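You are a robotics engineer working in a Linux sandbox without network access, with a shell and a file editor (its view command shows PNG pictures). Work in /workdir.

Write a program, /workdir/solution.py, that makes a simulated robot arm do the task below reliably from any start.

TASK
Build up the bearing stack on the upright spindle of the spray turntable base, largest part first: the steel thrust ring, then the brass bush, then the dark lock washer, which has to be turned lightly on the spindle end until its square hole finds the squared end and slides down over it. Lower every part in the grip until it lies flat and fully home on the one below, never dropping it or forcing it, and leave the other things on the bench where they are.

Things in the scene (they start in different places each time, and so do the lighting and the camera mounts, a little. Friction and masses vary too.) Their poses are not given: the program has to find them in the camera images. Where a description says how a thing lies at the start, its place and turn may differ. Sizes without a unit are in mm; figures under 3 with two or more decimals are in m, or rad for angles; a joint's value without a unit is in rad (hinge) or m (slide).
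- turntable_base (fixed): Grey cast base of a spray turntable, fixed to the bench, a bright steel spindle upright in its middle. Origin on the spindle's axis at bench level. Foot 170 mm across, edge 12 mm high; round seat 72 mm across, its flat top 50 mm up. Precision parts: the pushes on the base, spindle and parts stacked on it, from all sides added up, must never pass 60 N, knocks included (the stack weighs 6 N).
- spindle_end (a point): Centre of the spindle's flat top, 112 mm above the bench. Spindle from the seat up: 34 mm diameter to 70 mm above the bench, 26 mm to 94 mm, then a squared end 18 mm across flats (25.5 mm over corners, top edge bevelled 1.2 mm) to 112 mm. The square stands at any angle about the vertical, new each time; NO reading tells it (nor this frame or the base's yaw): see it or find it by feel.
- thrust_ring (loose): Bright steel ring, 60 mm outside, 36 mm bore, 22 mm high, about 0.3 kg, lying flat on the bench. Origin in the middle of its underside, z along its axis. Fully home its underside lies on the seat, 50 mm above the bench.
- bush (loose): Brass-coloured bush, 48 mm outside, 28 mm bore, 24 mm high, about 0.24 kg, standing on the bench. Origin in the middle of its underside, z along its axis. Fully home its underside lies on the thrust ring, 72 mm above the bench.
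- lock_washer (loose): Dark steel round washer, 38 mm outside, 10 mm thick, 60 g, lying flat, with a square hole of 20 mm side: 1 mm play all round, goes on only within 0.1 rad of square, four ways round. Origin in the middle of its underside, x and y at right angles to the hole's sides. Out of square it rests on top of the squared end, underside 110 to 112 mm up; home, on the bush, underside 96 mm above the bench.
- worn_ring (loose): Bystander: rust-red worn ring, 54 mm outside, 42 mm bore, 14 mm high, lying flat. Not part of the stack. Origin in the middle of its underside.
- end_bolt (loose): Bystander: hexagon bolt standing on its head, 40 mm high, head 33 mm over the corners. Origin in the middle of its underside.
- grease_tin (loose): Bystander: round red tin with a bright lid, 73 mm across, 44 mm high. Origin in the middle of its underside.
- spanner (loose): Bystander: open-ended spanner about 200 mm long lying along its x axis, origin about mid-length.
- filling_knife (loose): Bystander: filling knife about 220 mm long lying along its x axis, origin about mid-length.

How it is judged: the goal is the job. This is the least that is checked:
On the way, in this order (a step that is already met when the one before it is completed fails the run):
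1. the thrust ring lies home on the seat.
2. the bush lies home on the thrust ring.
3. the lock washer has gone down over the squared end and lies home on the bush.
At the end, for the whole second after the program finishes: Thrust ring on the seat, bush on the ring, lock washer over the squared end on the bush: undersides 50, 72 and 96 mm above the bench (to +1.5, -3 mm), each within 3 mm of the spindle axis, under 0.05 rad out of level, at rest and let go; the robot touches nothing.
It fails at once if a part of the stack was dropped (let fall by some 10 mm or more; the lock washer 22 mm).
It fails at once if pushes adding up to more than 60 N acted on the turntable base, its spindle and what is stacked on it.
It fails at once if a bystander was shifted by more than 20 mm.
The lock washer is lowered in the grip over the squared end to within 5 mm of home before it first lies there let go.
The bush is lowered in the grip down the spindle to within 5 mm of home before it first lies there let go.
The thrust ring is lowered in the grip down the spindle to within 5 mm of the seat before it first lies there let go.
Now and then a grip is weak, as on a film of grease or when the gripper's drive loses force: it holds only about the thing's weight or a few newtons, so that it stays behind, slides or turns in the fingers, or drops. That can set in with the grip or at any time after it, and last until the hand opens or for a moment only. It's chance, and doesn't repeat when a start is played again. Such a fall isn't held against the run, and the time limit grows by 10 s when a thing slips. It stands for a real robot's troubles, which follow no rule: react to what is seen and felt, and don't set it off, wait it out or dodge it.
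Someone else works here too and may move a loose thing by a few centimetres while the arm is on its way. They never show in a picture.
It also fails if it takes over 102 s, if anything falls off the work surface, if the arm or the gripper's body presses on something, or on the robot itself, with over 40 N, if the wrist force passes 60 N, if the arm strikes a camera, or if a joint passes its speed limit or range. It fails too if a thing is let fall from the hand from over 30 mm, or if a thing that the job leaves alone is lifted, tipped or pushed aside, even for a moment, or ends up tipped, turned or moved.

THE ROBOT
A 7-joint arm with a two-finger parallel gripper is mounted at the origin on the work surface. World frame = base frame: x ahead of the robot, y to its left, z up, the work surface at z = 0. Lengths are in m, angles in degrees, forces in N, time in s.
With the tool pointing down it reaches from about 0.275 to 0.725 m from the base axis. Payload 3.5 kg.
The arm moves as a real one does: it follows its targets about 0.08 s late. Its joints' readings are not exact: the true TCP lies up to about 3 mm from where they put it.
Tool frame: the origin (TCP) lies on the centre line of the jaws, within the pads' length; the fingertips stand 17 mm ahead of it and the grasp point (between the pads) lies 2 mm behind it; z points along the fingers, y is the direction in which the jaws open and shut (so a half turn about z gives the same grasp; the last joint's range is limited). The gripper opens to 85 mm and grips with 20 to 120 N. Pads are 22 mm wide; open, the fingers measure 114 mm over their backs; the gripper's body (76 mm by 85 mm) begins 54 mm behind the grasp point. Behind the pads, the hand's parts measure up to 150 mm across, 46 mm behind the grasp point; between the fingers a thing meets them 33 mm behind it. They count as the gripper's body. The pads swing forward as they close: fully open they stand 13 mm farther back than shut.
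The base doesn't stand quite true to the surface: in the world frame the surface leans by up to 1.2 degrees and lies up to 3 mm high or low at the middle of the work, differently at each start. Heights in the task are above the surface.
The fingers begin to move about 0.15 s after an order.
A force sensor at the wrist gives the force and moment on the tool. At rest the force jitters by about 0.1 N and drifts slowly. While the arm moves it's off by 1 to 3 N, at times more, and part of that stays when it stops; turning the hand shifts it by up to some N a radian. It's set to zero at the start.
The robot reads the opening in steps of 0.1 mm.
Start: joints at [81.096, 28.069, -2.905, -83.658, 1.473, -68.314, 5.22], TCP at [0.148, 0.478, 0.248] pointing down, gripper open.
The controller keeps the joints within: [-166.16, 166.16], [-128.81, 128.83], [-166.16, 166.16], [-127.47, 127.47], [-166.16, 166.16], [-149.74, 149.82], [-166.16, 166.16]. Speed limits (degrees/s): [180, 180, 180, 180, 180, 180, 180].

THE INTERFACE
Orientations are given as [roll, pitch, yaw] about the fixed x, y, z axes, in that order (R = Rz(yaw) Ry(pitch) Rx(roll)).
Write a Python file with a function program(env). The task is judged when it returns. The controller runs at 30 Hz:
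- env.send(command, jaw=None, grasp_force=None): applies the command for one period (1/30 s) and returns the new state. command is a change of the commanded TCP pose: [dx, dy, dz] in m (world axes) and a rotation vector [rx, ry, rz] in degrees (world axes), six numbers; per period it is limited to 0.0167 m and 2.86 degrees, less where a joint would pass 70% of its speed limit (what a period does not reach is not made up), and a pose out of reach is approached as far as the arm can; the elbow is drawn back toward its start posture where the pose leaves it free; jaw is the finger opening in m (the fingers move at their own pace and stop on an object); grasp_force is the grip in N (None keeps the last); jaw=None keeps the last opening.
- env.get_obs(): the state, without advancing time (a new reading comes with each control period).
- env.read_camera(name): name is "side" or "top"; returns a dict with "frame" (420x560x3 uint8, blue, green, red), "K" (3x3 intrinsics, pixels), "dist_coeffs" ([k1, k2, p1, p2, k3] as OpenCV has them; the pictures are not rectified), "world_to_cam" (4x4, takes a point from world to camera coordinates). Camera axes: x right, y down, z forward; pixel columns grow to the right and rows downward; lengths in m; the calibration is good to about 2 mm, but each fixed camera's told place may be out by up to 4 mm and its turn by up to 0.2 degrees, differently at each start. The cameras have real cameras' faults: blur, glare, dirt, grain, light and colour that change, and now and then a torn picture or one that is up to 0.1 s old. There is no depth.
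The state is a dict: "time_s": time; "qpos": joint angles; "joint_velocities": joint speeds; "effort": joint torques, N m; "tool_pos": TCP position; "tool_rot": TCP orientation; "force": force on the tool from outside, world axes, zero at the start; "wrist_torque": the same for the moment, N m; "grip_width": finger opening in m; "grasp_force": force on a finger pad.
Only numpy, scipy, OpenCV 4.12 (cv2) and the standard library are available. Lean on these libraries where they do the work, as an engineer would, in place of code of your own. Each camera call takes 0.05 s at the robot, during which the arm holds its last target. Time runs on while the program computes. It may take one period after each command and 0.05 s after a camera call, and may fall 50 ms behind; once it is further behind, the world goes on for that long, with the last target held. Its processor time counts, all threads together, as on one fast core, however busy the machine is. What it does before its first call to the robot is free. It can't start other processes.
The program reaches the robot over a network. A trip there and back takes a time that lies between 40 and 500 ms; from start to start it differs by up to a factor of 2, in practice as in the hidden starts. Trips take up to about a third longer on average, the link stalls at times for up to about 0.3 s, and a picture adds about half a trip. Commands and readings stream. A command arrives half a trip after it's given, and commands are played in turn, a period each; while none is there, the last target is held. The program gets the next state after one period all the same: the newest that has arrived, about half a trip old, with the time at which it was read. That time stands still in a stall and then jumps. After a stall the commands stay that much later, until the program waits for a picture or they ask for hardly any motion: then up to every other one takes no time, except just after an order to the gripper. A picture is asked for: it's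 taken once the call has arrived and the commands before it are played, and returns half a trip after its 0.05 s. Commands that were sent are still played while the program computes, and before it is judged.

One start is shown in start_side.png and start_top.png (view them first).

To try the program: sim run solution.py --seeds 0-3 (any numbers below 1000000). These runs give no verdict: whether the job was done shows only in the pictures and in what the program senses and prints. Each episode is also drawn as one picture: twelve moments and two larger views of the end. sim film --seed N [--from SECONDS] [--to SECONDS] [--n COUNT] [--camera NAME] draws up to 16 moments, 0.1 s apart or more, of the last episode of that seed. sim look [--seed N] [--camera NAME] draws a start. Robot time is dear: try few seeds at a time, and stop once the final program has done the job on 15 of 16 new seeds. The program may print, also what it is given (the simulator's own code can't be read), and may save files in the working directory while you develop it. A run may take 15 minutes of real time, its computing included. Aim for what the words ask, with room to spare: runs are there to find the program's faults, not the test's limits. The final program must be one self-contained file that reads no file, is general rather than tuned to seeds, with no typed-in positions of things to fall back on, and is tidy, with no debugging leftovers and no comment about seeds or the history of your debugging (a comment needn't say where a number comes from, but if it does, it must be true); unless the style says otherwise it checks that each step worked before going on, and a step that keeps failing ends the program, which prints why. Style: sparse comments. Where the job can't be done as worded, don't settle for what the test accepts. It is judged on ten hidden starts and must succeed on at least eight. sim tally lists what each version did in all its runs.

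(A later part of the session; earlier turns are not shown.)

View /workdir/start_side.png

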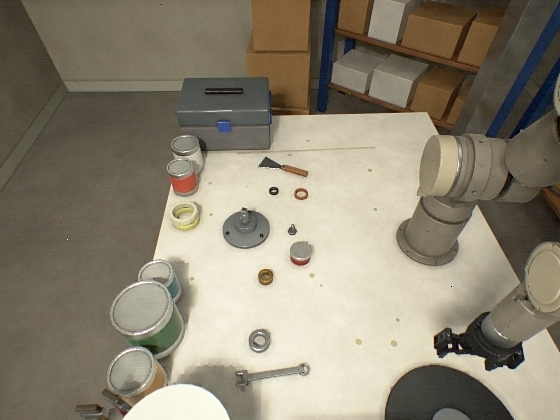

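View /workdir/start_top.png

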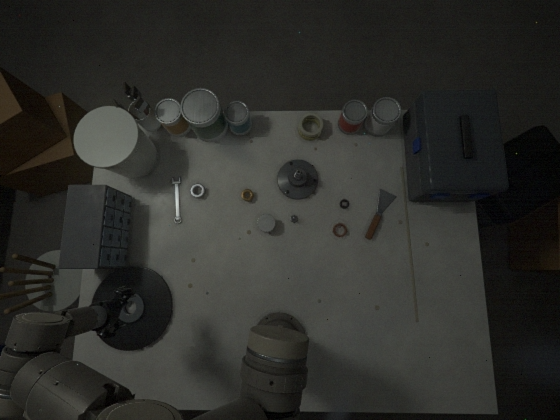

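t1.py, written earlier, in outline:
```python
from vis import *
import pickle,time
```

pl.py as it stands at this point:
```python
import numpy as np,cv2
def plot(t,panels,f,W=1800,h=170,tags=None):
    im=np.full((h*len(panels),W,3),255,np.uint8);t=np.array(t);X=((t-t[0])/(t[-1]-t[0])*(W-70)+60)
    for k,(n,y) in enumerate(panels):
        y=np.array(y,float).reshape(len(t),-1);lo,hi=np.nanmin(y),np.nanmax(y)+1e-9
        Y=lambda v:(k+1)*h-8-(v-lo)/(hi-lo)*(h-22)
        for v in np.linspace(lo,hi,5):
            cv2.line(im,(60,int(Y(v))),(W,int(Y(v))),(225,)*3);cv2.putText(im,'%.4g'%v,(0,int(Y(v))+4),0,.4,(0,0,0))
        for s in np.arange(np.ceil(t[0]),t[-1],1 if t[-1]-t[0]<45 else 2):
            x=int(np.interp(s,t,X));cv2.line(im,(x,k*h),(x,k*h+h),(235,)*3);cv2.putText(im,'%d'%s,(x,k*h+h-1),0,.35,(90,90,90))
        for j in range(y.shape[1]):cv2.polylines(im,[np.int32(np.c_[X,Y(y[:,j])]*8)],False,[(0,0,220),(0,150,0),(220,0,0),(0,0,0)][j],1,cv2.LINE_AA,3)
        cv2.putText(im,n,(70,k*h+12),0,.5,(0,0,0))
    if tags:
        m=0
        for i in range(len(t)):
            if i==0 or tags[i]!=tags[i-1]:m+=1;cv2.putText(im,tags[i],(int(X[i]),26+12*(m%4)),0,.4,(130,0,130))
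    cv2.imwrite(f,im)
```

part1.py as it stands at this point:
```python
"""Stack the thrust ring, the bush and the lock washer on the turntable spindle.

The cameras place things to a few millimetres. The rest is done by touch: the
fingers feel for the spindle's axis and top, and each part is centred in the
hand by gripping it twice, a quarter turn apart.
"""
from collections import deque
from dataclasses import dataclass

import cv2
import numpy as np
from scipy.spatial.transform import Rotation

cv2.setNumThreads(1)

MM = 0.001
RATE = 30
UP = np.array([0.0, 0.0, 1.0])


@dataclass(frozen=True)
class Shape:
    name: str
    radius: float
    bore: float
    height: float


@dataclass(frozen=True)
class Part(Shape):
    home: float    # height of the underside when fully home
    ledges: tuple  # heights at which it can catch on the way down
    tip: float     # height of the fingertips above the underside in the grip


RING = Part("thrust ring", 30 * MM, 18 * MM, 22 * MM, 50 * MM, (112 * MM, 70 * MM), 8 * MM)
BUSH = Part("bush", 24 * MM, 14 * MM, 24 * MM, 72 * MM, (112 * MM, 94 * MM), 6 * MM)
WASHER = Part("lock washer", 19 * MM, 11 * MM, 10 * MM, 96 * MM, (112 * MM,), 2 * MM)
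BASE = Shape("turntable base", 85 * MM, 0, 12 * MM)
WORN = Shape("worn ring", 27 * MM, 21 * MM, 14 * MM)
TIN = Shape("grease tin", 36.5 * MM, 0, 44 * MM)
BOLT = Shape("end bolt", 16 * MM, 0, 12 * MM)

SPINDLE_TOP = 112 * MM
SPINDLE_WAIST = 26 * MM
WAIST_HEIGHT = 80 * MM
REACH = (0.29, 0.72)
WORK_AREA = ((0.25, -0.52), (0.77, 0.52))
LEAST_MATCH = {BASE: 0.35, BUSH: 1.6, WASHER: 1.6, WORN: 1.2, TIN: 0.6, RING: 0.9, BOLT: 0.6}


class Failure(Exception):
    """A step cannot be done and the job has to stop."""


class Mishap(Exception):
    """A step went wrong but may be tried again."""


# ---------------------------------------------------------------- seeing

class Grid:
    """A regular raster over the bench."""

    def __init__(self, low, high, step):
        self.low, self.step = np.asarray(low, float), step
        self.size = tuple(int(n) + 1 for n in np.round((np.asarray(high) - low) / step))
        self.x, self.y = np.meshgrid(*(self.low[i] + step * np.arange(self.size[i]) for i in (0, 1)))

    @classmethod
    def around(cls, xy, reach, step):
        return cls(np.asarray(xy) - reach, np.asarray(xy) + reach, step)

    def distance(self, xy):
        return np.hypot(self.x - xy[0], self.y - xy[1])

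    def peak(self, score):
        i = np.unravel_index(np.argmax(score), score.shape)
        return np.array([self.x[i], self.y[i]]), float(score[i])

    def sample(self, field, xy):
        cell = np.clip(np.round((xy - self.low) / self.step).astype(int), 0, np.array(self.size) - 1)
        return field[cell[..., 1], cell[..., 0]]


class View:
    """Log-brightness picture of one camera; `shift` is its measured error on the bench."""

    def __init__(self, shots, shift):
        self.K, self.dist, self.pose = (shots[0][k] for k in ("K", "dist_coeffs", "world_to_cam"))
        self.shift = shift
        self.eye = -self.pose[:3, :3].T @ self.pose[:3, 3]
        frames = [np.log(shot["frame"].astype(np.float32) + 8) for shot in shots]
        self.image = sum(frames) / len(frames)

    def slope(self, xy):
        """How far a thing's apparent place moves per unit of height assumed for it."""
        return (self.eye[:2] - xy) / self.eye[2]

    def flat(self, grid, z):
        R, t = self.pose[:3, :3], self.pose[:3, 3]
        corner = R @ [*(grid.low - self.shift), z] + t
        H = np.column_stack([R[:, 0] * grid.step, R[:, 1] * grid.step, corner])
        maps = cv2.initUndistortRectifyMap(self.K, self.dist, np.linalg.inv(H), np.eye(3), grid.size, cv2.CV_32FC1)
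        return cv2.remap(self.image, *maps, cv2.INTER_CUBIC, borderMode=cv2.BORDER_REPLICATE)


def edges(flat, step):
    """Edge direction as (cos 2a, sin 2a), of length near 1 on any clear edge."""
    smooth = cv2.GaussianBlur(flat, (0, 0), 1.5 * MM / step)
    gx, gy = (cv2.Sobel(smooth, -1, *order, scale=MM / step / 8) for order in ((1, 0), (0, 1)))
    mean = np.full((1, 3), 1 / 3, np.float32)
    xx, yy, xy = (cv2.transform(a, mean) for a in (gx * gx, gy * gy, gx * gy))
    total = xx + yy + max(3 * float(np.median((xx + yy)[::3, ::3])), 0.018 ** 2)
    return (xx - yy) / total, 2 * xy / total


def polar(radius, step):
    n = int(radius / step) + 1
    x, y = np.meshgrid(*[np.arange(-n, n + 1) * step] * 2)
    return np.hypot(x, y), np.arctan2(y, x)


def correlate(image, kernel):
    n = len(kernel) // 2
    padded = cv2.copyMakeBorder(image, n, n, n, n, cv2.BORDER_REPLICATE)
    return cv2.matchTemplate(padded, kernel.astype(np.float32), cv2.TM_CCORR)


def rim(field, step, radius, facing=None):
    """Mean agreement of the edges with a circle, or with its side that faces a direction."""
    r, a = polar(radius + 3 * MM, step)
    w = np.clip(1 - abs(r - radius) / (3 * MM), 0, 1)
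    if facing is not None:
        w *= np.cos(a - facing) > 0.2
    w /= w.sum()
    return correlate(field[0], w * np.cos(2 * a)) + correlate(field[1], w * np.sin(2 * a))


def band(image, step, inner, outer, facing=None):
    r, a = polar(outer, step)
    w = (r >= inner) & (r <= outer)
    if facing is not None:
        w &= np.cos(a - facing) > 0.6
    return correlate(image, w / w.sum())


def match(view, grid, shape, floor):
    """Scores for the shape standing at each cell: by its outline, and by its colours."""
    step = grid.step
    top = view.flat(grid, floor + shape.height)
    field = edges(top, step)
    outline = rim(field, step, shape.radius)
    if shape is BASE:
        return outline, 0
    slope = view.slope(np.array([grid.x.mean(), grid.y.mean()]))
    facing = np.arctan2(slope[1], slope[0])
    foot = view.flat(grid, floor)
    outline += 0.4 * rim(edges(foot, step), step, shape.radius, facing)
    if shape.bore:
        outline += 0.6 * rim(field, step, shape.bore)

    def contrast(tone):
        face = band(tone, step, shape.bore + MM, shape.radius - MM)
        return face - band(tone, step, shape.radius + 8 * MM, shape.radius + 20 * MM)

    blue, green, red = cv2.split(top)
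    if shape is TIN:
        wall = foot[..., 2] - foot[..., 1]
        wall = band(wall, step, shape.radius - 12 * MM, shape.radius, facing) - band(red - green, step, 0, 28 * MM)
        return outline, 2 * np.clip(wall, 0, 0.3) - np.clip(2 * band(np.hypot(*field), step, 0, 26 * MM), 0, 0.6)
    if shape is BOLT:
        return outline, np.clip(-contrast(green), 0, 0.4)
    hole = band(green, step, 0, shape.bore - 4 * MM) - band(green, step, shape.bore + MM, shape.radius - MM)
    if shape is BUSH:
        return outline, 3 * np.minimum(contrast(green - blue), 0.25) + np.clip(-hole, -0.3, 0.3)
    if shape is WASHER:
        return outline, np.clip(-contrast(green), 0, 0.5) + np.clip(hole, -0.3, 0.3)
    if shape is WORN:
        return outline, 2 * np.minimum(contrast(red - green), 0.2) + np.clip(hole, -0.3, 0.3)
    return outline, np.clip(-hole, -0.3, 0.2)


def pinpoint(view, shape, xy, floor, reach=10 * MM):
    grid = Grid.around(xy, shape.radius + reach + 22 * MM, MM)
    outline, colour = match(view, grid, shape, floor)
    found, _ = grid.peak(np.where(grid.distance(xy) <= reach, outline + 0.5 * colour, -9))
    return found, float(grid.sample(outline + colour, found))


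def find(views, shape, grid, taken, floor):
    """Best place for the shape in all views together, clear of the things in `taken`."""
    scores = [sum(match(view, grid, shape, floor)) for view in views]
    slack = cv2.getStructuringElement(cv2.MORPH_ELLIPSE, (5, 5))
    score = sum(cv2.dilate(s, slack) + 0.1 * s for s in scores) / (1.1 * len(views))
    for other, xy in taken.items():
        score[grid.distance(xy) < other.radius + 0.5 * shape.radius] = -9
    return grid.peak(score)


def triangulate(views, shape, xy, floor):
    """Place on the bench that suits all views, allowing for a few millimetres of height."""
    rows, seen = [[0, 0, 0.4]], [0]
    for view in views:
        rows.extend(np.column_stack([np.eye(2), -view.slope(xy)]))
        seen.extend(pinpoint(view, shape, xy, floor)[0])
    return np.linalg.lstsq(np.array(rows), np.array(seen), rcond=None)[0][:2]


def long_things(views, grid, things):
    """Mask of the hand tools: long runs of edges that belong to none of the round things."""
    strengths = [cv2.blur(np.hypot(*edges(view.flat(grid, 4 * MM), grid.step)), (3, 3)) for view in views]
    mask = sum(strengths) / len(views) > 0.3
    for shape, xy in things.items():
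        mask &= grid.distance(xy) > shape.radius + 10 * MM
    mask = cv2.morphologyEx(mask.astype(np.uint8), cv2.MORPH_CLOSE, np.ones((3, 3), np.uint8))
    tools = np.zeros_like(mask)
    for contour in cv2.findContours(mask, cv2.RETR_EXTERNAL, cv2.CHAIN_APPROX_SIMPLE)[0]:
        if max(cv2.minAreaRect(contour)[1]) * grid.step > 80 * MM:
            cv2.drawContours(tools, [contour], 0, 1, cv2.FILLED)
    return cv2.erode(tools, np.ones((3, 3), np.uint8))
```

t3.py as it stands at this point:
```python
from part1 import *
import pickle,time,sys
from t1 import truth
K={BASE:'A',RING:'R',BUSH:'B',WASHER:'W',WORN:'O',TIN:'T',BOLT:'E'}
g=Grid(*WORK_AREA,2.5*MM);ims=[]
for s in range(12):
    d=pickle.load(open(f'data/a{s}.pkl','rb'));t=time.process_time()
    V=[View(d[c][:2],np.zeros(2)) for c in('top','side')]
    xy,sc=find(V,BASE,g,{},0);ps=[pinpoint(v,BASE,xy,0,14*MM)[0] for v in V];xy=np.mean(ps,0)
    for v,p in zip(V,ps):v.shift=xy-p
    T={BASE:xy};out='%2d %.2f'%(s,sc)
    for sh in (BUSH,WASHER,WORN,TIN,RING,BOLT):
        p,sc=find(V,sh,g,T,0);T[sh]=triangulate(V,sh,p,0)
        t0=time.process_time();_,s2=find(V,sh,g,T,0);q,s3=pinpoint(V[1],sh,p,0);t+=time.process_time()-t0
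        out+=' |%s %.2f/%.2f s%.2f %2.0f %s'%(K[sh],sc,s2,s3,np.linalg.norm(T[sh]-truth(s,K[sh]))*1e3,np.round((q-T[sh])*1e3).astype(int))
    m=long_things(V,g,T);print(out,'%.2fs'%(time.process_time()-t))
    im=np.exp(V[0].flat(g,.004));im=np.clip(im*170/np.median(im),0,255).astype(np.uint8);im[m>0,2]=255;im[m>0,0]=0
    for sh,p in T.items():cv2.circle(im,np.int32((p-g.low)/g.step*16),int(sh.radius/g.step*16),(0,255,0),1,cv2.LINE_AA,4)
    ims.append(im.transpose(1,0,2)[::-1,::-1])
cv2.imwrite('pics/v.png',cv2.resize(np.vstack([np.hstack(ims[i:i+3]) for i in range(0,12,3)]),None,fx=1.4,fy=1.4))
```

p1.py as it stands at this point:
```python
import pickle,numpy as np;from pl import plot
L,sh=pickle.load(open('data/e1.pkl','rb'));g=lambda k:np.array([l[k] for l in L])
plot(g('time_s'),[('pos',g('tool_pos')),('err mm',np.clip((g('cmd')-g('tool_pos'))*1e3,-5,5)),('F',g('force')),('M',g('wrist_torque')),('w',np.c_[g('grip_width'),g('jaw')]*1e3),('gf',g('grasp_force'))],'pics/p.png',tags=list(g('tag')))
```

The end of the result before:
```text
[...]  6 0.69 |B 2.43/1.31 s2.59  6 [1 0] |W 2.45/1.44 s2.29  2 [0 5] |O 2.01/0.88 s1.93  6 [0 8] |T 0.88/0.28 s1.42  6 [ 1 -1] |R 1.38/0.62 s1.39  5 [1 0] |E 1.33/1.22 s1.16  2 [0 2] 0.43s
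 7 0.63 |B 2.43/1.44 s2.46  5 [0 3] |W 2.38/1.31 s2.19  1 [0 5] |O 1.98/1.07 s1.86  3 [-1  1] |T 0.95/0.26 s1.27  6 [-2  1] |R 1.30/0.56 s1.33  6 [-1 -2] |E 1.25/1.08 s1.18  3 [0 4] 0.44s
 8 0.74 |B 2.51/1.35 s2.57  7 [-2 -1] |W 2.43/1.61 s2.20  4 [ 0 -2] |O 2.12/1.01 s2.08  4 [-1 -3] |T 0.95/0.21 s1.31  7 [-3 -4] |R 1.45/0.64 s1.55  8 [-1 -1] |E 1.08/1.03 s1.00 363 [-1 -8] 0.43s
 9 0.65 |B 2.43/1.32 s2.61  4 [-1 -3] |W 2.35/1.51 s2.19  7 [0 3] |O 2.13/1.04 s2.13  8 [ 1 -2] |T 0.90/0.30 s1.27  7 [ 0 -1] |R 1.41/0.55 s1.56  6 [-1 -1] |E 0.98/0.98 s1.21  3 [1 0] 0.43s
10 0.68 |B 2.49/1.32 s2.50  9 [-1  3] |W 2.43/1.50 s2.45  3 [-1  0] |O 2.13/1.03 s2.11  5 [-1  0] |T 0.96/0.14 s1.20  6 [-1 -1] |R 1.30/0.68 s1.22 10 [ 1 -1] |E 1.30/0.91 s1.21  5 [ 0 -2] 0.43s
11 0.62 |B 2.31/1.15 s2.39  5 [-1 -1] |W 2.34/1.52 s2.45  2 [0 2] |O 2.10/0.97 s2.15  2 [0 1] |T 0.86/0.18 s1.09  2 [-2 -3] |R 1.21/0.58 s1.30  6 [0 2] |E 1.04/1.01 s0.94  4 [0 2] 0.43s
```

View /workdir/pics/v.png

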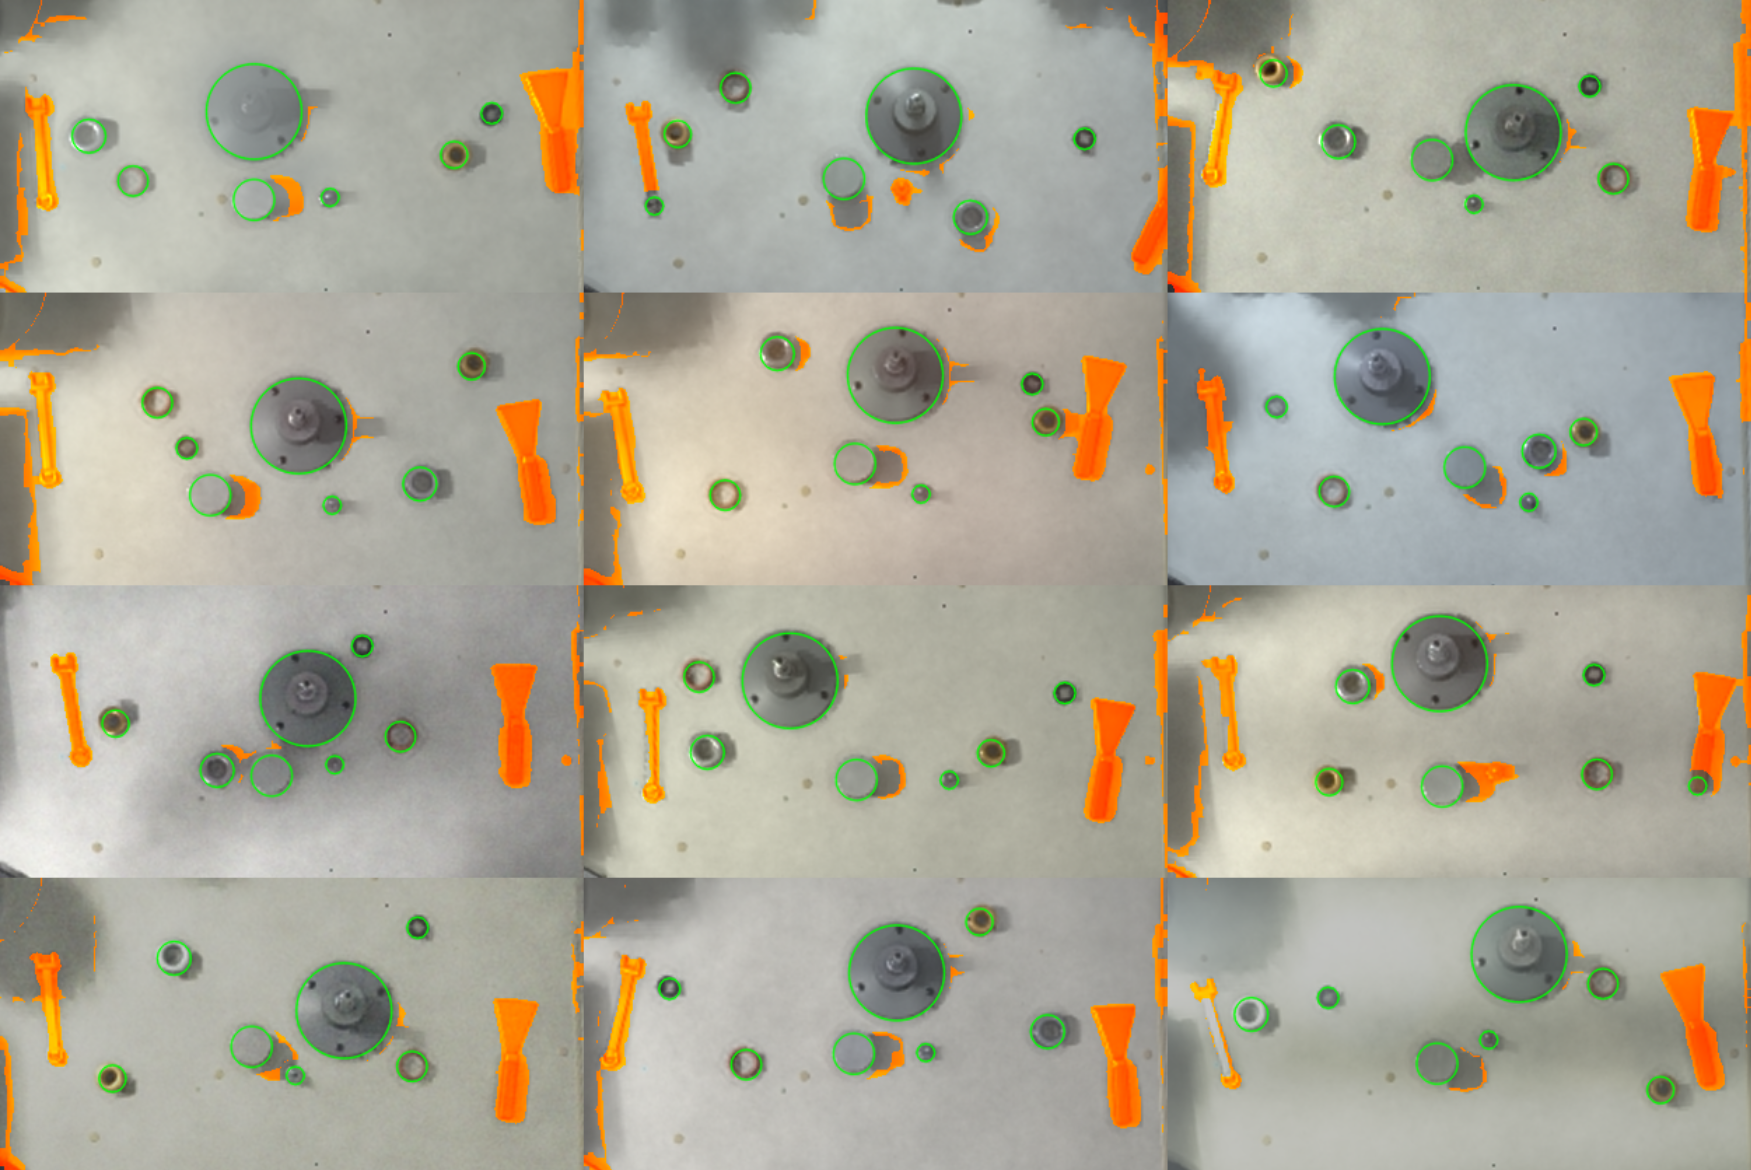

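```bash
cd /workdir; python3 - <<'E'
s=open('part1.py').read()
s=s.replace("""    outline += 0.4 * rim(edges(foot, step), step, shape.radius, facing)
""","""    near, far = rim(edges(foot, step), step, shape.radius, facing), rim(field, step, shape.radius, facing + np.pi)
    outline = 0.5 * outline + 0.45 * (near + far)
""")
s=s.replace("> 80 * MM","> 140 * MM")
s=s.replace("""def find(views, shape, grid, taken, floor):
    \"\"\"Best place for the shape in all views together, clear of the things in `taken`.\"\"\"""","""def find(views, shape, grid, floor, barred):
    \"\"\"Best place for the shape in all views together, outside the barred cells.\"\"\"""")
s=s.replace("""    for other, xy in taken.items():
        score[grid.distance(xy) < other.radius + 0.5 * shape.radius] = -9
    return grid.peak(score)""","    return grid.peak(np.where(barred, -9, score))")
s=s.replace("from scipy.spatial.transform import Rotation","from scipy.ndimage import minimum_filter1d\nfrom scipy.spatial import KDTree")
s=s.replace("return cv2.erode(tools, np.ones((3, 3), np.uint8))","return cv2.erode(tools, np.ones((3, 3), np.uint8)) > 0")
s+='''

class Scene:
    """What is known of the bench: its height, and where the loose things and the tools lie."""

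    def __init__(self, env):
        self.env = env
        self.shifts = {"top": np.zeros(2), "side": np.zeros(2)}
        self.things = {}
        self.tools = np.empty((0, 2))
        self.touches = []

    def view(self, camera, shots):
        return View([self.env.read_camera(camera) for _ in range(shots)], self.shifts[camera])

    def plane(self):
        """Height at the base and slopes of the bench, with their covariance, from the touches."""
        information, weighted = np.diag(np.array([3 * MM, 0.011, 0.011]) ** -2), np.zeros(3)
        for xy, z in self.touches:
            row = np.r_[1, xy - self.things[BASE]] / (0.7 * MM)
            information = information + np.outer(row, row)
            weighted += row * z / (0.7 * MM)
        covariance = np.linalg.inv(information)
        return covariance @ weighted, covariance

    def floor(self, xy):
        return self.plane()[0] @ np.r_[1, xy - self.things[BASE]]

    def floor_doubt(self, xy):
        row = np.r_[1, xy - self.things[BASE]]
        return 1.5 * MM + 2 * np.sqrt(row @ self.plane()[1] @ row)

    def occupied(self, grid, shape):
        barred = np.zeros(grid.x.shape, bool)
        for other, xy in self.things.items():
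            if other is not shape:
                barred |= grid.distance(xy) < other.radius + 0.5 * shape.radius
        return barred

    def survey(self):
        """Find everything. The arm must be out of the pictures."""
        views = {camera: self.view(camera, 2) for camera in self.shifts}
        both, grid = list(views.values()), Grid(*WORK_AREA, 2.5 * MM)
        self.things = {}
        xy, score = find(both, BASE, grid, 0, False)
        if score < LEAST_MATCH[BASE]:
            raise Mishap("the turntable base is not to be seen")
        seen = {camera: pinpoint(view, BASE, xy, 0, 14 * MM)[0] for camera, view in views.items()}
        self.things[BASE] = np.mean(list(seen.values()), axis=0)
        for camera, view in views.items():
            view.shift = view.shift + self.things[BASE] - seen[camera]
            self.shifts[camera] = view.shift
        for shape in (BUSH, WASHER, WORN, TIN, RING, BOLT):
            barred = self.occupied(grid, shape)
            if shape is BOLT:
                tools = long_things(both, grid, self.things)
                self.tools = np.column_stack([grid.x[tools], grid.y[tools]])
                barred |= cv2.dilate(tools.astype(np.uint8), np.ones((9, 9), np.uint8)) > 0
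            xy, score = find(both, shape, grid, 0, barred)
            if score >= LEAST_MATCH[shape]:
                self.things[shape] = triangulate(both, shape, xy, 0)
            elif isinstance(shape, Part):
                raise Mishap(f"the {shape.name} is not to be seen")
        return {camera: view.slope(self.things[BASE]) for camera, view in views.items()}

    def anchor(self, xy, z, slopes):
        """Correct the cameras by the base's place and height as found by touch."""
        error = xy - self.things[BASE]
        self.things = {shape: place + error for shape, place in self.things.items()}
        self.tools = self.tools + error
        self.shifts = {camera: shift + error - slopes[camera] * z for camera, shift in self.shifts.items()}
        self.touches.append((xy, z))

    def glance(self, part):
        """With the hand above the part, follow it if it has moved; False if it is not in sight."""
        view, known = self.view("side", 2), self.things[part]
        grid, floor = Grid.around(known, 110 * MM, 2 * MM), self.floor(known)
        xy, score = find([view], part, grid, floor, self.occupied(grid, part) | (grid.distance(known) > 75 * MM))
        if score < LEAST_MATCH[part]:
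            return False
        xy, _ = pinpoint(view, part, xy, floor)
        if np.linalg.norm(xy - known) > 10 * MM:
            self.things[part] = xy
        return True

    def search(self, part):
        """Look for a lost part all over the bench. The arm must be out of the pictures."""
        both, grid = [self.view(camera, 2) for camera in self.shifts], Grid(*WORK_AREA, 2.5 * MM)
        xy, score = find(both, part, grid, self.floor(self.things[BASE]), self.occupied(grid, part))
        if score < LEAST_MATCH[part]:
            raise Mishap(f"the {part.name} is not to be seen")
        self.things[part] = triangulate(both, part, xy, self.floor(xy))

    def obstacles(self, part):
        """Outline points of everything else: the low things, and those that reach the knuckles."""
        circle = heading(np.arange(0, 360, 3))
        low, tall = [self.tools], [self.things[BASE] + 36 * MM * circle]
        for shape, xy in self.things.items():
            if shape is not part:
                (tall if shape in (TIN, BOLT) else low).append(xy + shape.radius * circle)
        return np.vstack(low), np.vstack(tall)

    def clearance(self, part, opening, yaws):
        """Gap between the open fingers around the part and other things, for each yaw."""
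        gaps = []
        for points, (half_width, depth) in zip(self.obstacles(part), (FINGERTIP, KNUCKLE)):
            offsets = points - self.things[part]
            across = abs(offsets @ heading(yaws).T) - half_width
            along = abs(abs(offsets @ heading(yaws + 90).T) - (opening + depth) / 2) - depth / 2
            gap = np.hypot(across.clip(0), along.clip(0)) + np.minimum(np.maximum(across, along), 0)
            gaps.append(gap.min(axis=0))
        return np.minimum(*gaps)

    def free_spot(self, part, opening):
        """Nearest place where the open fingers can turn all the way round the part."""
        grid = Grid.around(self.things[part], 160 * MM, 4 * MM)
        cells = np.stack([grid.x, grid.y], axis=-1)
        reach = grid.distance((0, 0))
        free = (reach > REACH[0]) & (reach < REACH[1]) & (grid.distance(self.things[BASE]) > BASE.radius)
        free &= ((cells > WORK_AREA[0]) & (cells < WORK_AREA[1])).all(axis=-1)
        for points, (half_width, depth) in zip(self.obstacles(part), (FINGERTIP, KNUCKLE)):
            free &= KDTree(points).query(cells)[0] > np.hypot(opening / 2 + depth, half_width) + 2 * FINGER_GAP
        if not free.any():
            raise Failure(f"there is no room to regrip the {part.name}")
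        return grid.peak(np.where(free, -grid.distance(self.things[part]), -9))[0]


# ---------------------------------------------------------------- moving

def heading(degrees):
    return np.stack([np.cos(np.radians(degrees)), np.sin(np.radians(degrees))], axis=-1)


def wrap(degrees):
    return (degrees + 180) % 360 - 180


def azimuth(xy):
    return np.degrees(np.arctan2(xy[1], xy[0]))


def tips_ahead(opening):
    """How far the fingertips stand ahead of the TCP; the pads swing on an arc."""
    return np.sqrt((57 * MM) ** 2 - ((opening - 12 * MM) / 2) ** 2) - 39.7 * MM


class Arm:
    """The hand, pointing down: commanded as a position and a yaw."""

    def __init__(self, env):
        self.env = env
        self.state = env.get_obs()
        self.forces = deque([self.state["force"]], maxlen=5)
        self.goal, self.yaw = self.position, self.state["tool_rot"][2]
        self.jaw = self.width
        self.held = None
        self.tare()

    @property
    def position(self):
        return np.array(self.state["tool_pos"])

    @property
    def width(self):
        return self.state["grip_width"]

    @property
    def push(self):
        return self.state["force"] - self.bias

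    @property
    def yaw_lag(self):
        return wrap(self.yaw - self.state["tool_rot"][2])

    def tare(self):
        self.bias = np.mean(self.forces, axis=0)

    def step(self, shift=(0, 0, 0), turn=0.0, jaw=None):
        self.state = self.env.send([*shift, 0, 0, turn], jaw=jaw, grasp_force=GRIP_FORCE)
        self.forces.append(self.state["force"])
        self.goal, self.yaw = self.goal + shift, self.yaw + turn
        if self.held and self.width < 2 * self.held.radius - 4 * MM:
            part, self.held = self.held, None
            raise Slip(f"the {part.name} slipped from the fingers")

    def wait(self, done, timeout):
        """Hold still until done() is true; returns whether it came true."""
        end = self.state["time_s"] + timeout
        while not done():
            if self.state["time_s"] > end:
                return False
            self.step()
        return True

    def pause(self, seconds):
        self.wait(lambda: False, seconds)

    def catch_up(self, within=0.3 * MM):
        self.wait(lambda: np.linalg.norm(self.goal - self.position) < within and abs(self.yaw_lag) < 1, 1.0)

    def settle(self):
        """Come to rest in free air and take the readings as the commanded pose."""
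        self.catch_up(4 * MM)
        self.wait(lambda: abs(self.state["joint_velocities"]).max() < 0.5, 0.6)
        self.goal, self.yaw = self.position, self.yaw - self.yaw_lag

    def move(self, *waypoints, yaw=None, speed=0.4, ramp=8):
        """Follow straight legs with rounded corners; any turn is made on the last leg."""
        path = [np.r_[self.goal, self.yaw]]
        for i, point in enumerate(waypoints, 1):
            end = np.r_[point, yaw if yaw is not None and i == len(waypoints) else self.yaw]
            leg = end - path[-1]
            periods = max(np.linalg.norm(leg[:3]) / speed, abs(leg[3]) / TURN_SPEED, 1 / RATE) * RATE
            path.extend(np.linspace(path[-1], end, int(np.ceil(periods)) + 1)[1:])
        steps = [np.convolve(axis, np.ones(ramp) / ramp) for axis in np.diff(path, axis=0).T]
        for step in np.transpose(steps):
            self.step(step[:3], step[3])

    def rise_to(self, z, **how):
        self.move([*self.goal[:2], z], **how)

    def creep(self, direction, distance, lead, felt, give=False):
        """Advance until felt() is true and return where that was, or None after `distance`.

        The command never runs more than `lead` ahead of the readings, which
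        bounds the contact force however late the link is.
        """
        end = self.goal @ direction + distance
        deadline = self.state["time_s"] + 2 + distance / lead
        while self.state["time_s"] < deadline:
            if felt():
                contact = self.position
                self.step(direction * ((contact - self.goal) @ direction))
                return contact
            room = end - self.goal @ direction
            if room < 1e-6:
                return None
            advance = np.clip(lead - (self.goal - self.position) @ direction, 0, min(lead / 5, room))
            self.step(direction * advance + (self.yielding() if give else 0))
        raise Mishap("the arm does not follow")

    def yielding(self):
        """A small step that gives way to any sideways push."""
        side = self.push * [1, 1, 0]
        size = np.linalg.norm(side)
        return side / max(size, 1) * np.clip(size - 1.2, 0, 4) * 0.4 * MM / RATE

    def touching(self):
        return self.state["grasp_force"] > 0.15

    def set_jaw(self, opening):
        self.jaw = opening
        self.step(jaw=opening)

    def open_to(self, opening):
        self.held = None
        self.set_jaw(opening)
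        if not self.wait(lambda: abs(self.width - opening) < 0.5 * MM, 2.0):
            raise Mishap("the fingers are blocked")

    def grip(self, part):
        """Close on the part, but never far enough to reach the spindle; True if it is there."""
        size = 2 * part.radius
        self.set_jaw(size - 7 * MM)
        self.wait(lambda: self.width < size + 1.5 * MM, 1.2)
        self.pause(0.15)
        if abs(self.width - size) < 2 * MM and self.touching():
            self.held = part
        return self.held is part


# ---------------------------------------------------------------- the job

class Job:
    def __init__(self, env):
        self.arm, self.scene = Arm(env), Scene(env)
        self.parked = self.arm.goal, self.arm.yaw

    def run(self):
        slopes = self.attempt(self.scene.survey)
        self.scene.anchor(*self.attempt(self.feel_spindle), slopes)
        for part in (RING, BUSH, WASHER):
            self.attempt(lambda: self.stack(part))
            del self.scene.things[part]
            print(f"{self.arm.state['time_s']:.1f} s: the {part.name} is home")
        self.arm.rise_to(self.clear_height())
        self.arm.catch_up(2 * MM)

    def attempt(self, action, tries=4):
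        for _ in range(tries):
            try:
                return action()
            except Mishap as mishap:
                print(f"{self.arm.state['time_s']:.1f} s: {mishap}")
                reason = mishap
        raise Failure(f"{reason} ({tries} tries)")

    def above_base(self, height):
        """Point on the spindle's axis, which leans with the bench."""
        z, *slopes = self.scene.plane()[0]
        return np.r_[self.scene.things[BASE] - np.array(slopes) * (height - 87 * MM), z + height]

    def clear_height(self):
        return self.above_base(SPINDLE_TOP + 40 * MM)[2]

    def travel(self, xy, yaw):
        """Go up clear of the spindle, then over to xy."""
        arm, z = self.arm, self.clear_height()
        climb = [[*arm.goal[:2], z + 10 * MM]] if arm.goal[2] < z - MM else []
        arm.move(*climb, [*xy, z], yaw=yaw)
        arm.settle()

    def feel_spindle(self):
        """Axis of the spindle and height of the bench under it."""
        arm, wide, narrow = self.arm, 56 * MM, 32 * MM
        centre = self.scene.things[BASE].copy()
        arm.open_to(wide) if arm.goal[2] < self.clear_height() else arm.set_jaw(wide)
        self.travel(centre, azimuth(centre) + 45)
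        if arm.creep(-UP, arm.goal[2] - WAIST_HEIGHT - tips_ahead(narrow), 15 * MM, arm.touching) is not None:
            raise Mishap("a finger met the spindle's top")
        for turn in (0, -90):
            if turn:
                arm.open_to(wide)
                arm.move(arm.goal, yaw=arm.yaw + turn, ramp=4)
            arm.catch_up()
            axis = np.r_[heading(arm.yaw + 90), 0]
            sides = []
            for sign, opening, lead in ((1, wide, 3 * MM), (-1, narrow, 1.5 * MM)):
                arm.open_to(opening)
                contact = arm.creep(sign * axis, opening / 2, lead, arm.touching)
                if contact is None:
                    raise Mishap("the fingers do not feel the spindle")
                sides.append(contact @ axis - sign * (arm.width - SPINDLE_WAIST) / 2)
                arm.move(arm.goal + axis * (np.mean(sides) - arm.goal @ axis), speed=0.1, ramp=4)
            if abs(sides[0] - sides[1]) > 1.5 * MM:
                raise Mishap("what the fingers feel is not the spindle's waist")
        centre = arm.goal[:2]
        arm.rise_to(SPINDLE_TOP + tips_ahead(0) + 10 * MM, ramp=5)
        arm.open_to(4 * MM)
        contact = arm.creep(-UP, 20 * MM, 1.5 * MM, arm.touching)
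        if contact is None:
            raise Mishap("the fingers do not feel the spindle's top")
        arm.rise_to(arm.goal[2] + 8 * MM, ramp=3)
        return centre, contact[2] - tips_ahead(4 * MM) - SPINDLE_TOP

    def plan_grip(self, part):
        """Opening, first yaw, and the quarter turn to the second grip (0 where there is no room)."""
        scene, xy = self.scene, self.scene.things[part]
        yaws = np.arange(-180, 180, 5) + azimuth(xy)
        off_middle = abs(yaws - azimuth(xy))
        effort = abs(yaws - self.arm.yaw) * 0.05 * MM + 9 * (off_middle > 100)
        for spare in (22 * MM, 16 * MM):
            opening = 2 * part.radius + spare
            gaps = scene.clearance(part, opening, yaws)
            turns = np.where(yaws > azimuth(xy), -90, 90)
            sweeps = minimum_filter1d(gaps, 19, mode="wrap")[(np.arange(len(yaws)) + turns // 10) % len(yaws)]
            best = np.argmax(np.minimum(sweeps, 3 * FINGER_GAP) - effort - (sweeps < FINGER_GAP))
            if sweeps[best] >= FINGER_GAP:
                return opening, yaws[best], turns[best]
        best = np.argmax(np.minimum(gaps, 4 * FINGER_GAP) - 0.2 * effort)
        return opening, yaws[best], 0

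    def approach(self, part):
        """Bring the open fingers down around the part until they touch the bench."""
        arm, scene = self.arm, self.scene
        opening, yaw, _ = self.plan_grip(part)
        arm.set_jaw(opening)
        self.travel(scene.things[part] - [0, 25 * MM], yaw)
        if not scene.glance(part):
            print(f"{arm.state['time_s']:.1f} s: the {part.name} is not where it was")
            self.travel(self.parked[0][:2], self.parked[1])
            scene.search(part)
            self.travel(scene.things[part], self.plan_grip(part)[1])
        opening, yaw, turn = self.plan_grip(part)
        arm.set_jaw(opening)
        xy = scene.things[part]
        floor, doubt = scene.floor(xy), scene.floor_doubt(xy)
        on_floor = floor + tips_ahead(opening)
        arm.move([*xy, arm.goal[2] - 15 * MM], yaw=yaw, ramp=5)
        arm.rise_to(on_floor + part.height + doubt, speed=0.25)
        arm.catch_up(1.5 * MM)
        contact = arm.creep(-UP, part.height, 2.2 * MM, arm.touching)
        if contact is None:
            contact = arm.creep(-UP, 2 * doubt + 4 * MM, 1.5 * MM, arm.touching)
        if contact is None or contact[2] > on_floor + doubt + 3 * MM:
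            raise Mishap(f"the fingers did not come down on the bench beside the {part.name}")
        return opening, turn, contact[2] - tips_ahead(opening)

    def set_down(self, part, xy, floor, opening):
        """Carry the held part to xy, stand it on the bench and let go; returns the bench's height."""
        arm = self.arm
        offset = part.tip + tips_ahead(2 * part.radius)
        z = max(arm.goal[2], floor + offset + 55 * MM)
        arm.move([*arm.goal[:2], z], [*xy, z], [*xy, floor + offset + 4 * MM], speed=0.25, ramp=5)
        self.scene.things[part] = xy
        arm.catch_up()
        arm.tare()
        arm.creep(-UP, 7 * MM, 1.2 * MM, lambda: arm.push[2] > CONTACT_FORCE)
        arm.open_to(opening)

    def pick(self, part):
        arm, scene = self.arm, self.scene
        opening, turn, floor = self.approach(part)
        xy = scene.things[part]
        arm.rise_to(floor + part.tip + tips_ahead(2 * part.radius), ramp=4)
        if not arm.grip(part):
            arm.open_to(opening)
            raise Mishap(f"the fingers did not close on the {part.name}")
        scene.touches.append((xy, floor))
        if turn:
            arm.open_to(opening)
        else:
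            xy = scene.free_spot(part, opening)
            self.set_down(part, xy, scene.floor(xy), opening)
            turn = -90 if arm.yaw > azimuth(xy) else 90
        arm.move(arm.goal, yaw=arm.yaw + turn, ramp=4)
        if not arm.grip(part):
            arm.open_to(opening)
            raise Mishap(f"the fingers did not close on the {part.name} again")

    def holding_at(self, part, height):
        """TCP position that puts the held part on the spindle with its underside at that height."""
        return self.above_base(height) + UP * (part.tip + tips_ahead(2 * part.radius))

    def height_of(self, part, position):
        return position[2] - self.holding_at(part, 0)[2]

    def carry(self, part):
        arm = self.arm
        over = self.holding_at(part, SPINDLE_TOP + 18 * MM)
        toward = over[:2] - arm.goal[:2]
        distance = np.linalg.norm(toward)
        low, high = arm.goal + UP * 65 * MM, over + UP * 5 * MM
        near = high - np.r_[toward, 0] * min(90 * MM / distance, 1)
        try:
            arm.move(low, near, over, speed=0.3)
            arm.settle()
        except Slip:
            self.scene.things[part] = arm.position[:2]
            raise
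        arm.move(over, ramp=3)
        arm.tare()

    def descend(self, part):
        """Lower the held part, slowly wherever it could land; returns the height where it did."""
        arm = self.arm
        sag = min(part.height - part.tip - 3 * MM, 10 * MM)
        stages = []
        for level in (*part.ledges[part is RING:], part.home):
            stages += [(level + sag, 9 * MM), (level + 1.5 * MM, 2.2 * MM), (level - 1.5 * MM, 0.8 * MM)]
        stages.append((part.home - 3.5 * MM, 0.8 * MM))
        for height, lead in stages:
            while (distance := self.height_of(part, arm.goal) - height) > 0.01 * MM:
                sideways = (self.above_base(height) - self.above_base(height + distance))[:2]
                direction = np.r_[sideways, -distance] / np.linalg.norm(np.r_[sideways, distance])
                contact = arm.creep(direction, distance, lead, lambda: arm.push[2] > CONTACT_FORCE, give=True)
                if contact is not None:
                    return self.height_of(part, contact)
        return None

    def lower_round(self, part):
        arm = self.arm
        nudges = iter(NUDGES)
        while (height := self.descend(part)) is not None and height > part.ledges[-1] - 4 * MM:
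            print("caught", height, arm.push)
            nudge = next(nudges, None)
            if nudge is None:
                raise Failure(f"the {part.name} does not go down the spindle")
            arm.rise_to(arm.goal[2] + 1.5 * MM, ramp=3)
            offset = nudge[0] * heading(arm.yaw) + nudge[1] * heading(arm.yaw + 90)
            arm.move([*(self.above_base(height)[:2] + offset), arm.goal[2]], ramp=3)
            arm.catch_up()
            arm.tare()
        return height

    def lower_square(self, part):
        arm = self.arm
        sense = -1 if arm.yaw > azimuth(arm.goal) else 1
        start = arm.yaw
        while (height := self.descend(part)) is not None and height > SPINDLE_TOP - 6 * MM:
            print("rest", height, arm.yaw - start)
            arm.pause(0.15)
            arm.step(-UP * 0.3 * MM)
            arm.wait(lambda: arm.push[2] > 3, 0.5)
            while arm.push[2] > 1.5:
                if abs(arm.yaw - start) > 110:
                    raise Failure("no square")
                turn = np.clip(3.5 - abs(arm.yaw_lag), 0, 0.6)
                arm.step(UP * np.clip(arm.push[2] - 4.5, -3, 10) * 0.12 * MM / RATE + arm.yielding(), sense * turn)
        return height

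    def stack(self, part):
        arm = self.arm
        self.pick(part)
        self.carry(part)
        opening = 2 * part.radius + 12 * MM
        for _ in range(3):
            height = self.lower_square(part) if part is WASHER else self.lower_round(part)
            print("landed", height)
            arm.open_to(opening)
            arm.move(self.holding_at(part, part.ledges[-1]), ramp=4)
            if not arm.grip(part):
                arm.set_jaw(opening)
                return
        raise Failure(f"the {part.name} does not go home")


def program(env):
    try:
        Job(env).run()
    except Failure as failure:
        print(f"stopped: {failure}")
'''
s=s.replace('''class Mishap(Exception):
    """A step went wrong but may be tried again."""
''','''class Mishap(Exception):
    """A step went wrong but may be tried again."""


class Slip(Mishap):
    """The held part has left the fingers."""
''')
s=s.replace('''LEAST_MATCH =''','''FINGERTIP = (13 * MM, 16 * MM)  # half width and depth of a finger near its tip
KNUCKLE = (19 * MM, 32 * MM)    # the same, higher up
FINGER_GAP = 5 * MM
GRIP_FORCE = 20
CONTACT_FORCE = 3.5
TURN_SPEED = 80
NUDGES = np.array([(1.3, 0), (-1.3, 0), (0, 1.2), (0, -1.2), (2.8, 0), (-2.8, 0)]) * MM
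LEAST_MATCH =''')
open('solution.py','w').write(s)
E
cat > t3.py <<'E'
from solution import *
import pickle,time,sys
from t1 import truth
K={BASE:'A',RING:'R',BUSH:'B',WASHER:'W',WORN:'O',TIN:'T',BOLT:'E'}
class Env:
    def __init__(s,d):s.d=d;s.i=0
    def read_camera(s,c):s.i+=1;return s.d[c][s.i%2]
    def get_obs(s):return s.d['obs']
for s in range(12):
    d=pickle.load(open(f'data/a{s}.pkl','rb'));t=time.process_time()
    J=Job(Env(d));S=J.scene;S.survey();out='%2d %.2fs '%(s,time.process_time()-t)
    v=S.view('side',2)
    for sh,p in S.things.items():
        q,sc=pinpoint(v,sh,p,0)
        out+='|%s %2.0f %.2f %s'%(K[sh],np.linalg.norm(p-truth(s,K[sh]))*1e3,sc,np.round((q-p)*1e3).astype(int))
    J.arm.yaw=0
    print(out,[tuple(int(round(a)) for a in np.array(J.plan_grip(p))*[1e3,1,1]) for p in (RING,BUSH,WASHER)])
E
python3 t3.py
cat > devtail.py <<'E'

import pickle as _p, time as _t, os as _o, traceback as _tb, sys as _s
class _Env:
    def __init__(s,e):
        s.e=e;s.L=[];s.shots=[];s.job=None
        o=e.get_obs();s.f='data/r_%s.pkl'%_KEY(e)
    def get_obs(s):return s.e.get_obs()
    def read_camera(s,c):
        r=s.e.read_camera(c);s.shots.append((c,s.e.get_obs()['time_s'],r));return r
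    def send(s,c,**k):
        o=s.e.send(c,**k);f=_s._getframe(2);n=[]
        while f and f.f_code.co_name!='run':
            if isinstance(f.f_locals.get('self'),Job):n.append(f.f_code.co_name)
            f=f.f_back
        a=s.job.arm;s.L.append(dict(o,cmd=a.goal+c[:3],yaw=a.yaw+c[5],jaw=a.jaw,bias=a.bias,tag=n[0] if n else 'run'))
        s.h.write(_p.dumps(('L',s.L[-1])))
        while s.shots:s.h.write(_p.dumps(('S',s.shots.pop(0))))
        s.h.flush();return o
def _KEY(e):return '%d_%d'%(_t.time()%1e5,_o.getpid())
def _wrap(cls,name):
    f=getattr(cls,name)
    def g(self,*a,**k):
        r=f(self,*a,**k);print('   %.1f %s'%(_E.get_obs()['time_s'],name),[x.name for x in a if isinstance(x,Shape)],_fmt(r),_fmt(self.things.get(a[0])) if name in('glance','search') else '');return r
    setattr(cls,name,g)
def _fmt(r):
    if isinstance(r,tuple):return ' '.join(map(_fmt,r))
    if r is None or isinstance(r,(bool,dict)):return str(r)
    r=np.array(r,float);return str(np.round(r*1e3 if abs(r).max()<1 else r,2))
for _c,_n in _WRAPS:_wrap(_c,_n)
def program(env):
    global _E
    _E=e=_Env(env);e.h=open(e.f,'wb');print(e.f);e.job=Job(e)
    try:e.job.run()
    except Failure as f:print('stopped:',f)
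    except Exception:print(_tb.format_exc())
    print('plane',_fmt(e.job.scene.plane()[0]),{k.name:_fmt(v) for k,v in e.job.scene.things.items()})
    for c in('top','side'):e.read_camera(c)
    e.send([0]*6)
E
cat > mk.sh <<'E'
( cat solution.py; echo '_WRAPS=[(Job,"feel_spindle"),(Job,"approach"),(Scene,"glance"),(Scene,"search"),(Scene,"free_spot"),(Job,"carry"),(Job,"descend")]'; cat devtail.py $1 ) > dev.py
E
cat > p3.py <<'E'
import pickle,sys,numpy as np,glob,os;from pl import plot
def load(f):
    L=[];S=[];h=open(f,'rb')
    while 1:
        try:k,v=pickle.load(h)
        except Exception:break
        (L if k=='L' else S).append(v)
    return L,S
if __name__=='__main__':
    f=sys.argv[1] if sys.argv[1]!='-' else max(glob.glob('data/r_*'),key=os.path.getmtime)
    L,S=load(f);a,b=map(float,sys.argv[2:4]) if len(sys.argv)>2 else (0,200)
    L=[l for l in L if a<=l['time_s']<=b];g=lambda k:np.array([l[k] for l in L])
    plot(g('time_s'),[('z',np.c_[g('tool_pos')[:,2],g('cmd')[:,2]]*1e3),('xy',(g('tool_pos')-g('tool_pos')[-1])[:,:2]*1e3),('yaw',np.c_[g('tool_rot')[:,2],g('yaw')]),('F',g('force')-g('bias')),('M',g('wrist_torque')),('w',np.c_[g('grip_width'),g('jaw')]*1e3),('gf',g('grasp_force'))],'pics/p.png',tags=list(g('tag')))
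E
```

```text
 0 0.82s |A  3 0.76 [0 0]|B  5 2.64 [2 6]|W  1 2.22 [3 8]|O  8 2.18 [ 2 -2]|T  9 1.46 [ 1 -2]|R 12 1.75 [ 1 -2]|E  6 1.33 [2 5] [(82, 34, 90), (70, 0, -90), (60, -2, -90)]
 1 0.65s |A  4 0.74 [0 0]|B  8 2.72 [0 0]|W  0 2.15 [0 0]|O  6 2.29 [2 1]|T  9 1.35 [ 2 -1]|R  1 1.60 [-1 -3]|E 590 0.50 [-3 -5] [(82, 1, -90), (64, 79, 0), (60, 0, -90)]
 2 0.55s |A  4 0.76 [0 0]|B 10 2.57 [ 0 -4]|W  7 2.39 [0 3]|O  6 2.12 [1 3]|T  6 1.27 [-2 -2]|R  4 1.49 [-1 -4]|E  2 1.27 [0 1] [(82, -2, 90), (70, 2, 90), (60, -1, -90)]
 3 0.65s |A  4 0.77 [0 0]|B  8 2.45 [-1  1]|W  2 2.39 [-1  2]|O  4 1.91 [-1 -1]|T  5 1.44 [-1 -1]|R  7 1.44 [0 1]|E  2 1.40 [0 4] [(82, 2, -90), (70, -2, -90), (60, -19, 90)]
 4 0.56s |A  3 0.68 [0 0]|B  6 2.43 [0 0]|W  3 2.31 [0 2]|O  3 2.05 [-2 -2]|T  5 0.90 [-1 -6]|R  5 1.45 [-1 -1]|E  0 1.31 [0 0] [(82, 0, 90), (64, -104, 0), (60, -25, 90)]
 5 0.59s |A  3 0.72 [0 0]|B  4 2.52 [2 4]|W  5 2.52 [1 0]|O  5 2.02 [ 0 -1]|T  7 1.19 [2 1]|R  3 1.24 [2 1]|E  1 1.21 [2 4] [(76, 14, -90), (70, -18, -90), (60, 0, 90)]
 6 0.53s |A  2 0.70 [0 0]|B  6 2.63 [1 0]|W  2 2.32 [0 4]|O  5 1.92 [0 2]|T  6 1.51 [ 1 -1]|R  4 1.41 [ 0 -1]|E  2 1.23 [-1  0] [(76, 47, 0), (70, 1, 90), (60, -1, -90)]
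 7 0.53s |A  4 0.71 [0 0]|B  5 2.54 [0 2]|W  1 2.27 [-1  5]|O  5 1.87 [ 0 -1]|T  6 1.29 [-2  1]|R  6 1.32 [-1 -2]|E  3 1.17 [0 4] [(82, 2, 90), (70, -4, -90), (54, -130, 90)]
 8 0.57s |A  4 0.80 [0 0]|B  7 2.59 [-2 -1]|W  4 2.28 [ 0 -2]|O  3 2.14 [-2 -3]|T  7 1.33 [-3 -4]|R  8 1.53 [-1 -1]|E  3 1.17 [-1  0] [(82, -2, 90), (70, -1, 90), (60, -1, -90)]
 9 0.60s |A  7 0.77 [0 0]|B  4 2.58 [-1 -3]|W  7 2.30 [0 2]|O  8 2.21 [ 0 -1]|T  7 1.30 [-1 -2]|R  6 1.57 [-1 -1]|E  3 1.23 [ 0 -1] [(82, -1, 90), (70, -2, 90), (60, 2, -90)]
10 0.81s |A  6 0.75 [0 0]|B  8 2.57 [-1  3]|W  3 2.46 [-1  0]|O  4 2.16 [-1 -1]|T  6 1.24 [-2 -3]|R 10 1.32 [ 1 -1]|E  4 1.28 [ 0 -1] [(82, -2, -90), (70, 0, -90), (60, 18, 90)]
11 0.63s |A  1 0.72 [0 0]|B  4 2.49 [0 0]|W  2 2.48 [0 2]|O  2 2.22 [0 1]|T  2 1.11 [-2 -3]|R  6 1.34 [0 2]|E  5 1.01 [0 2] [(76, 135, -90), (70, -8, -90), (60, -2, 90)]
```

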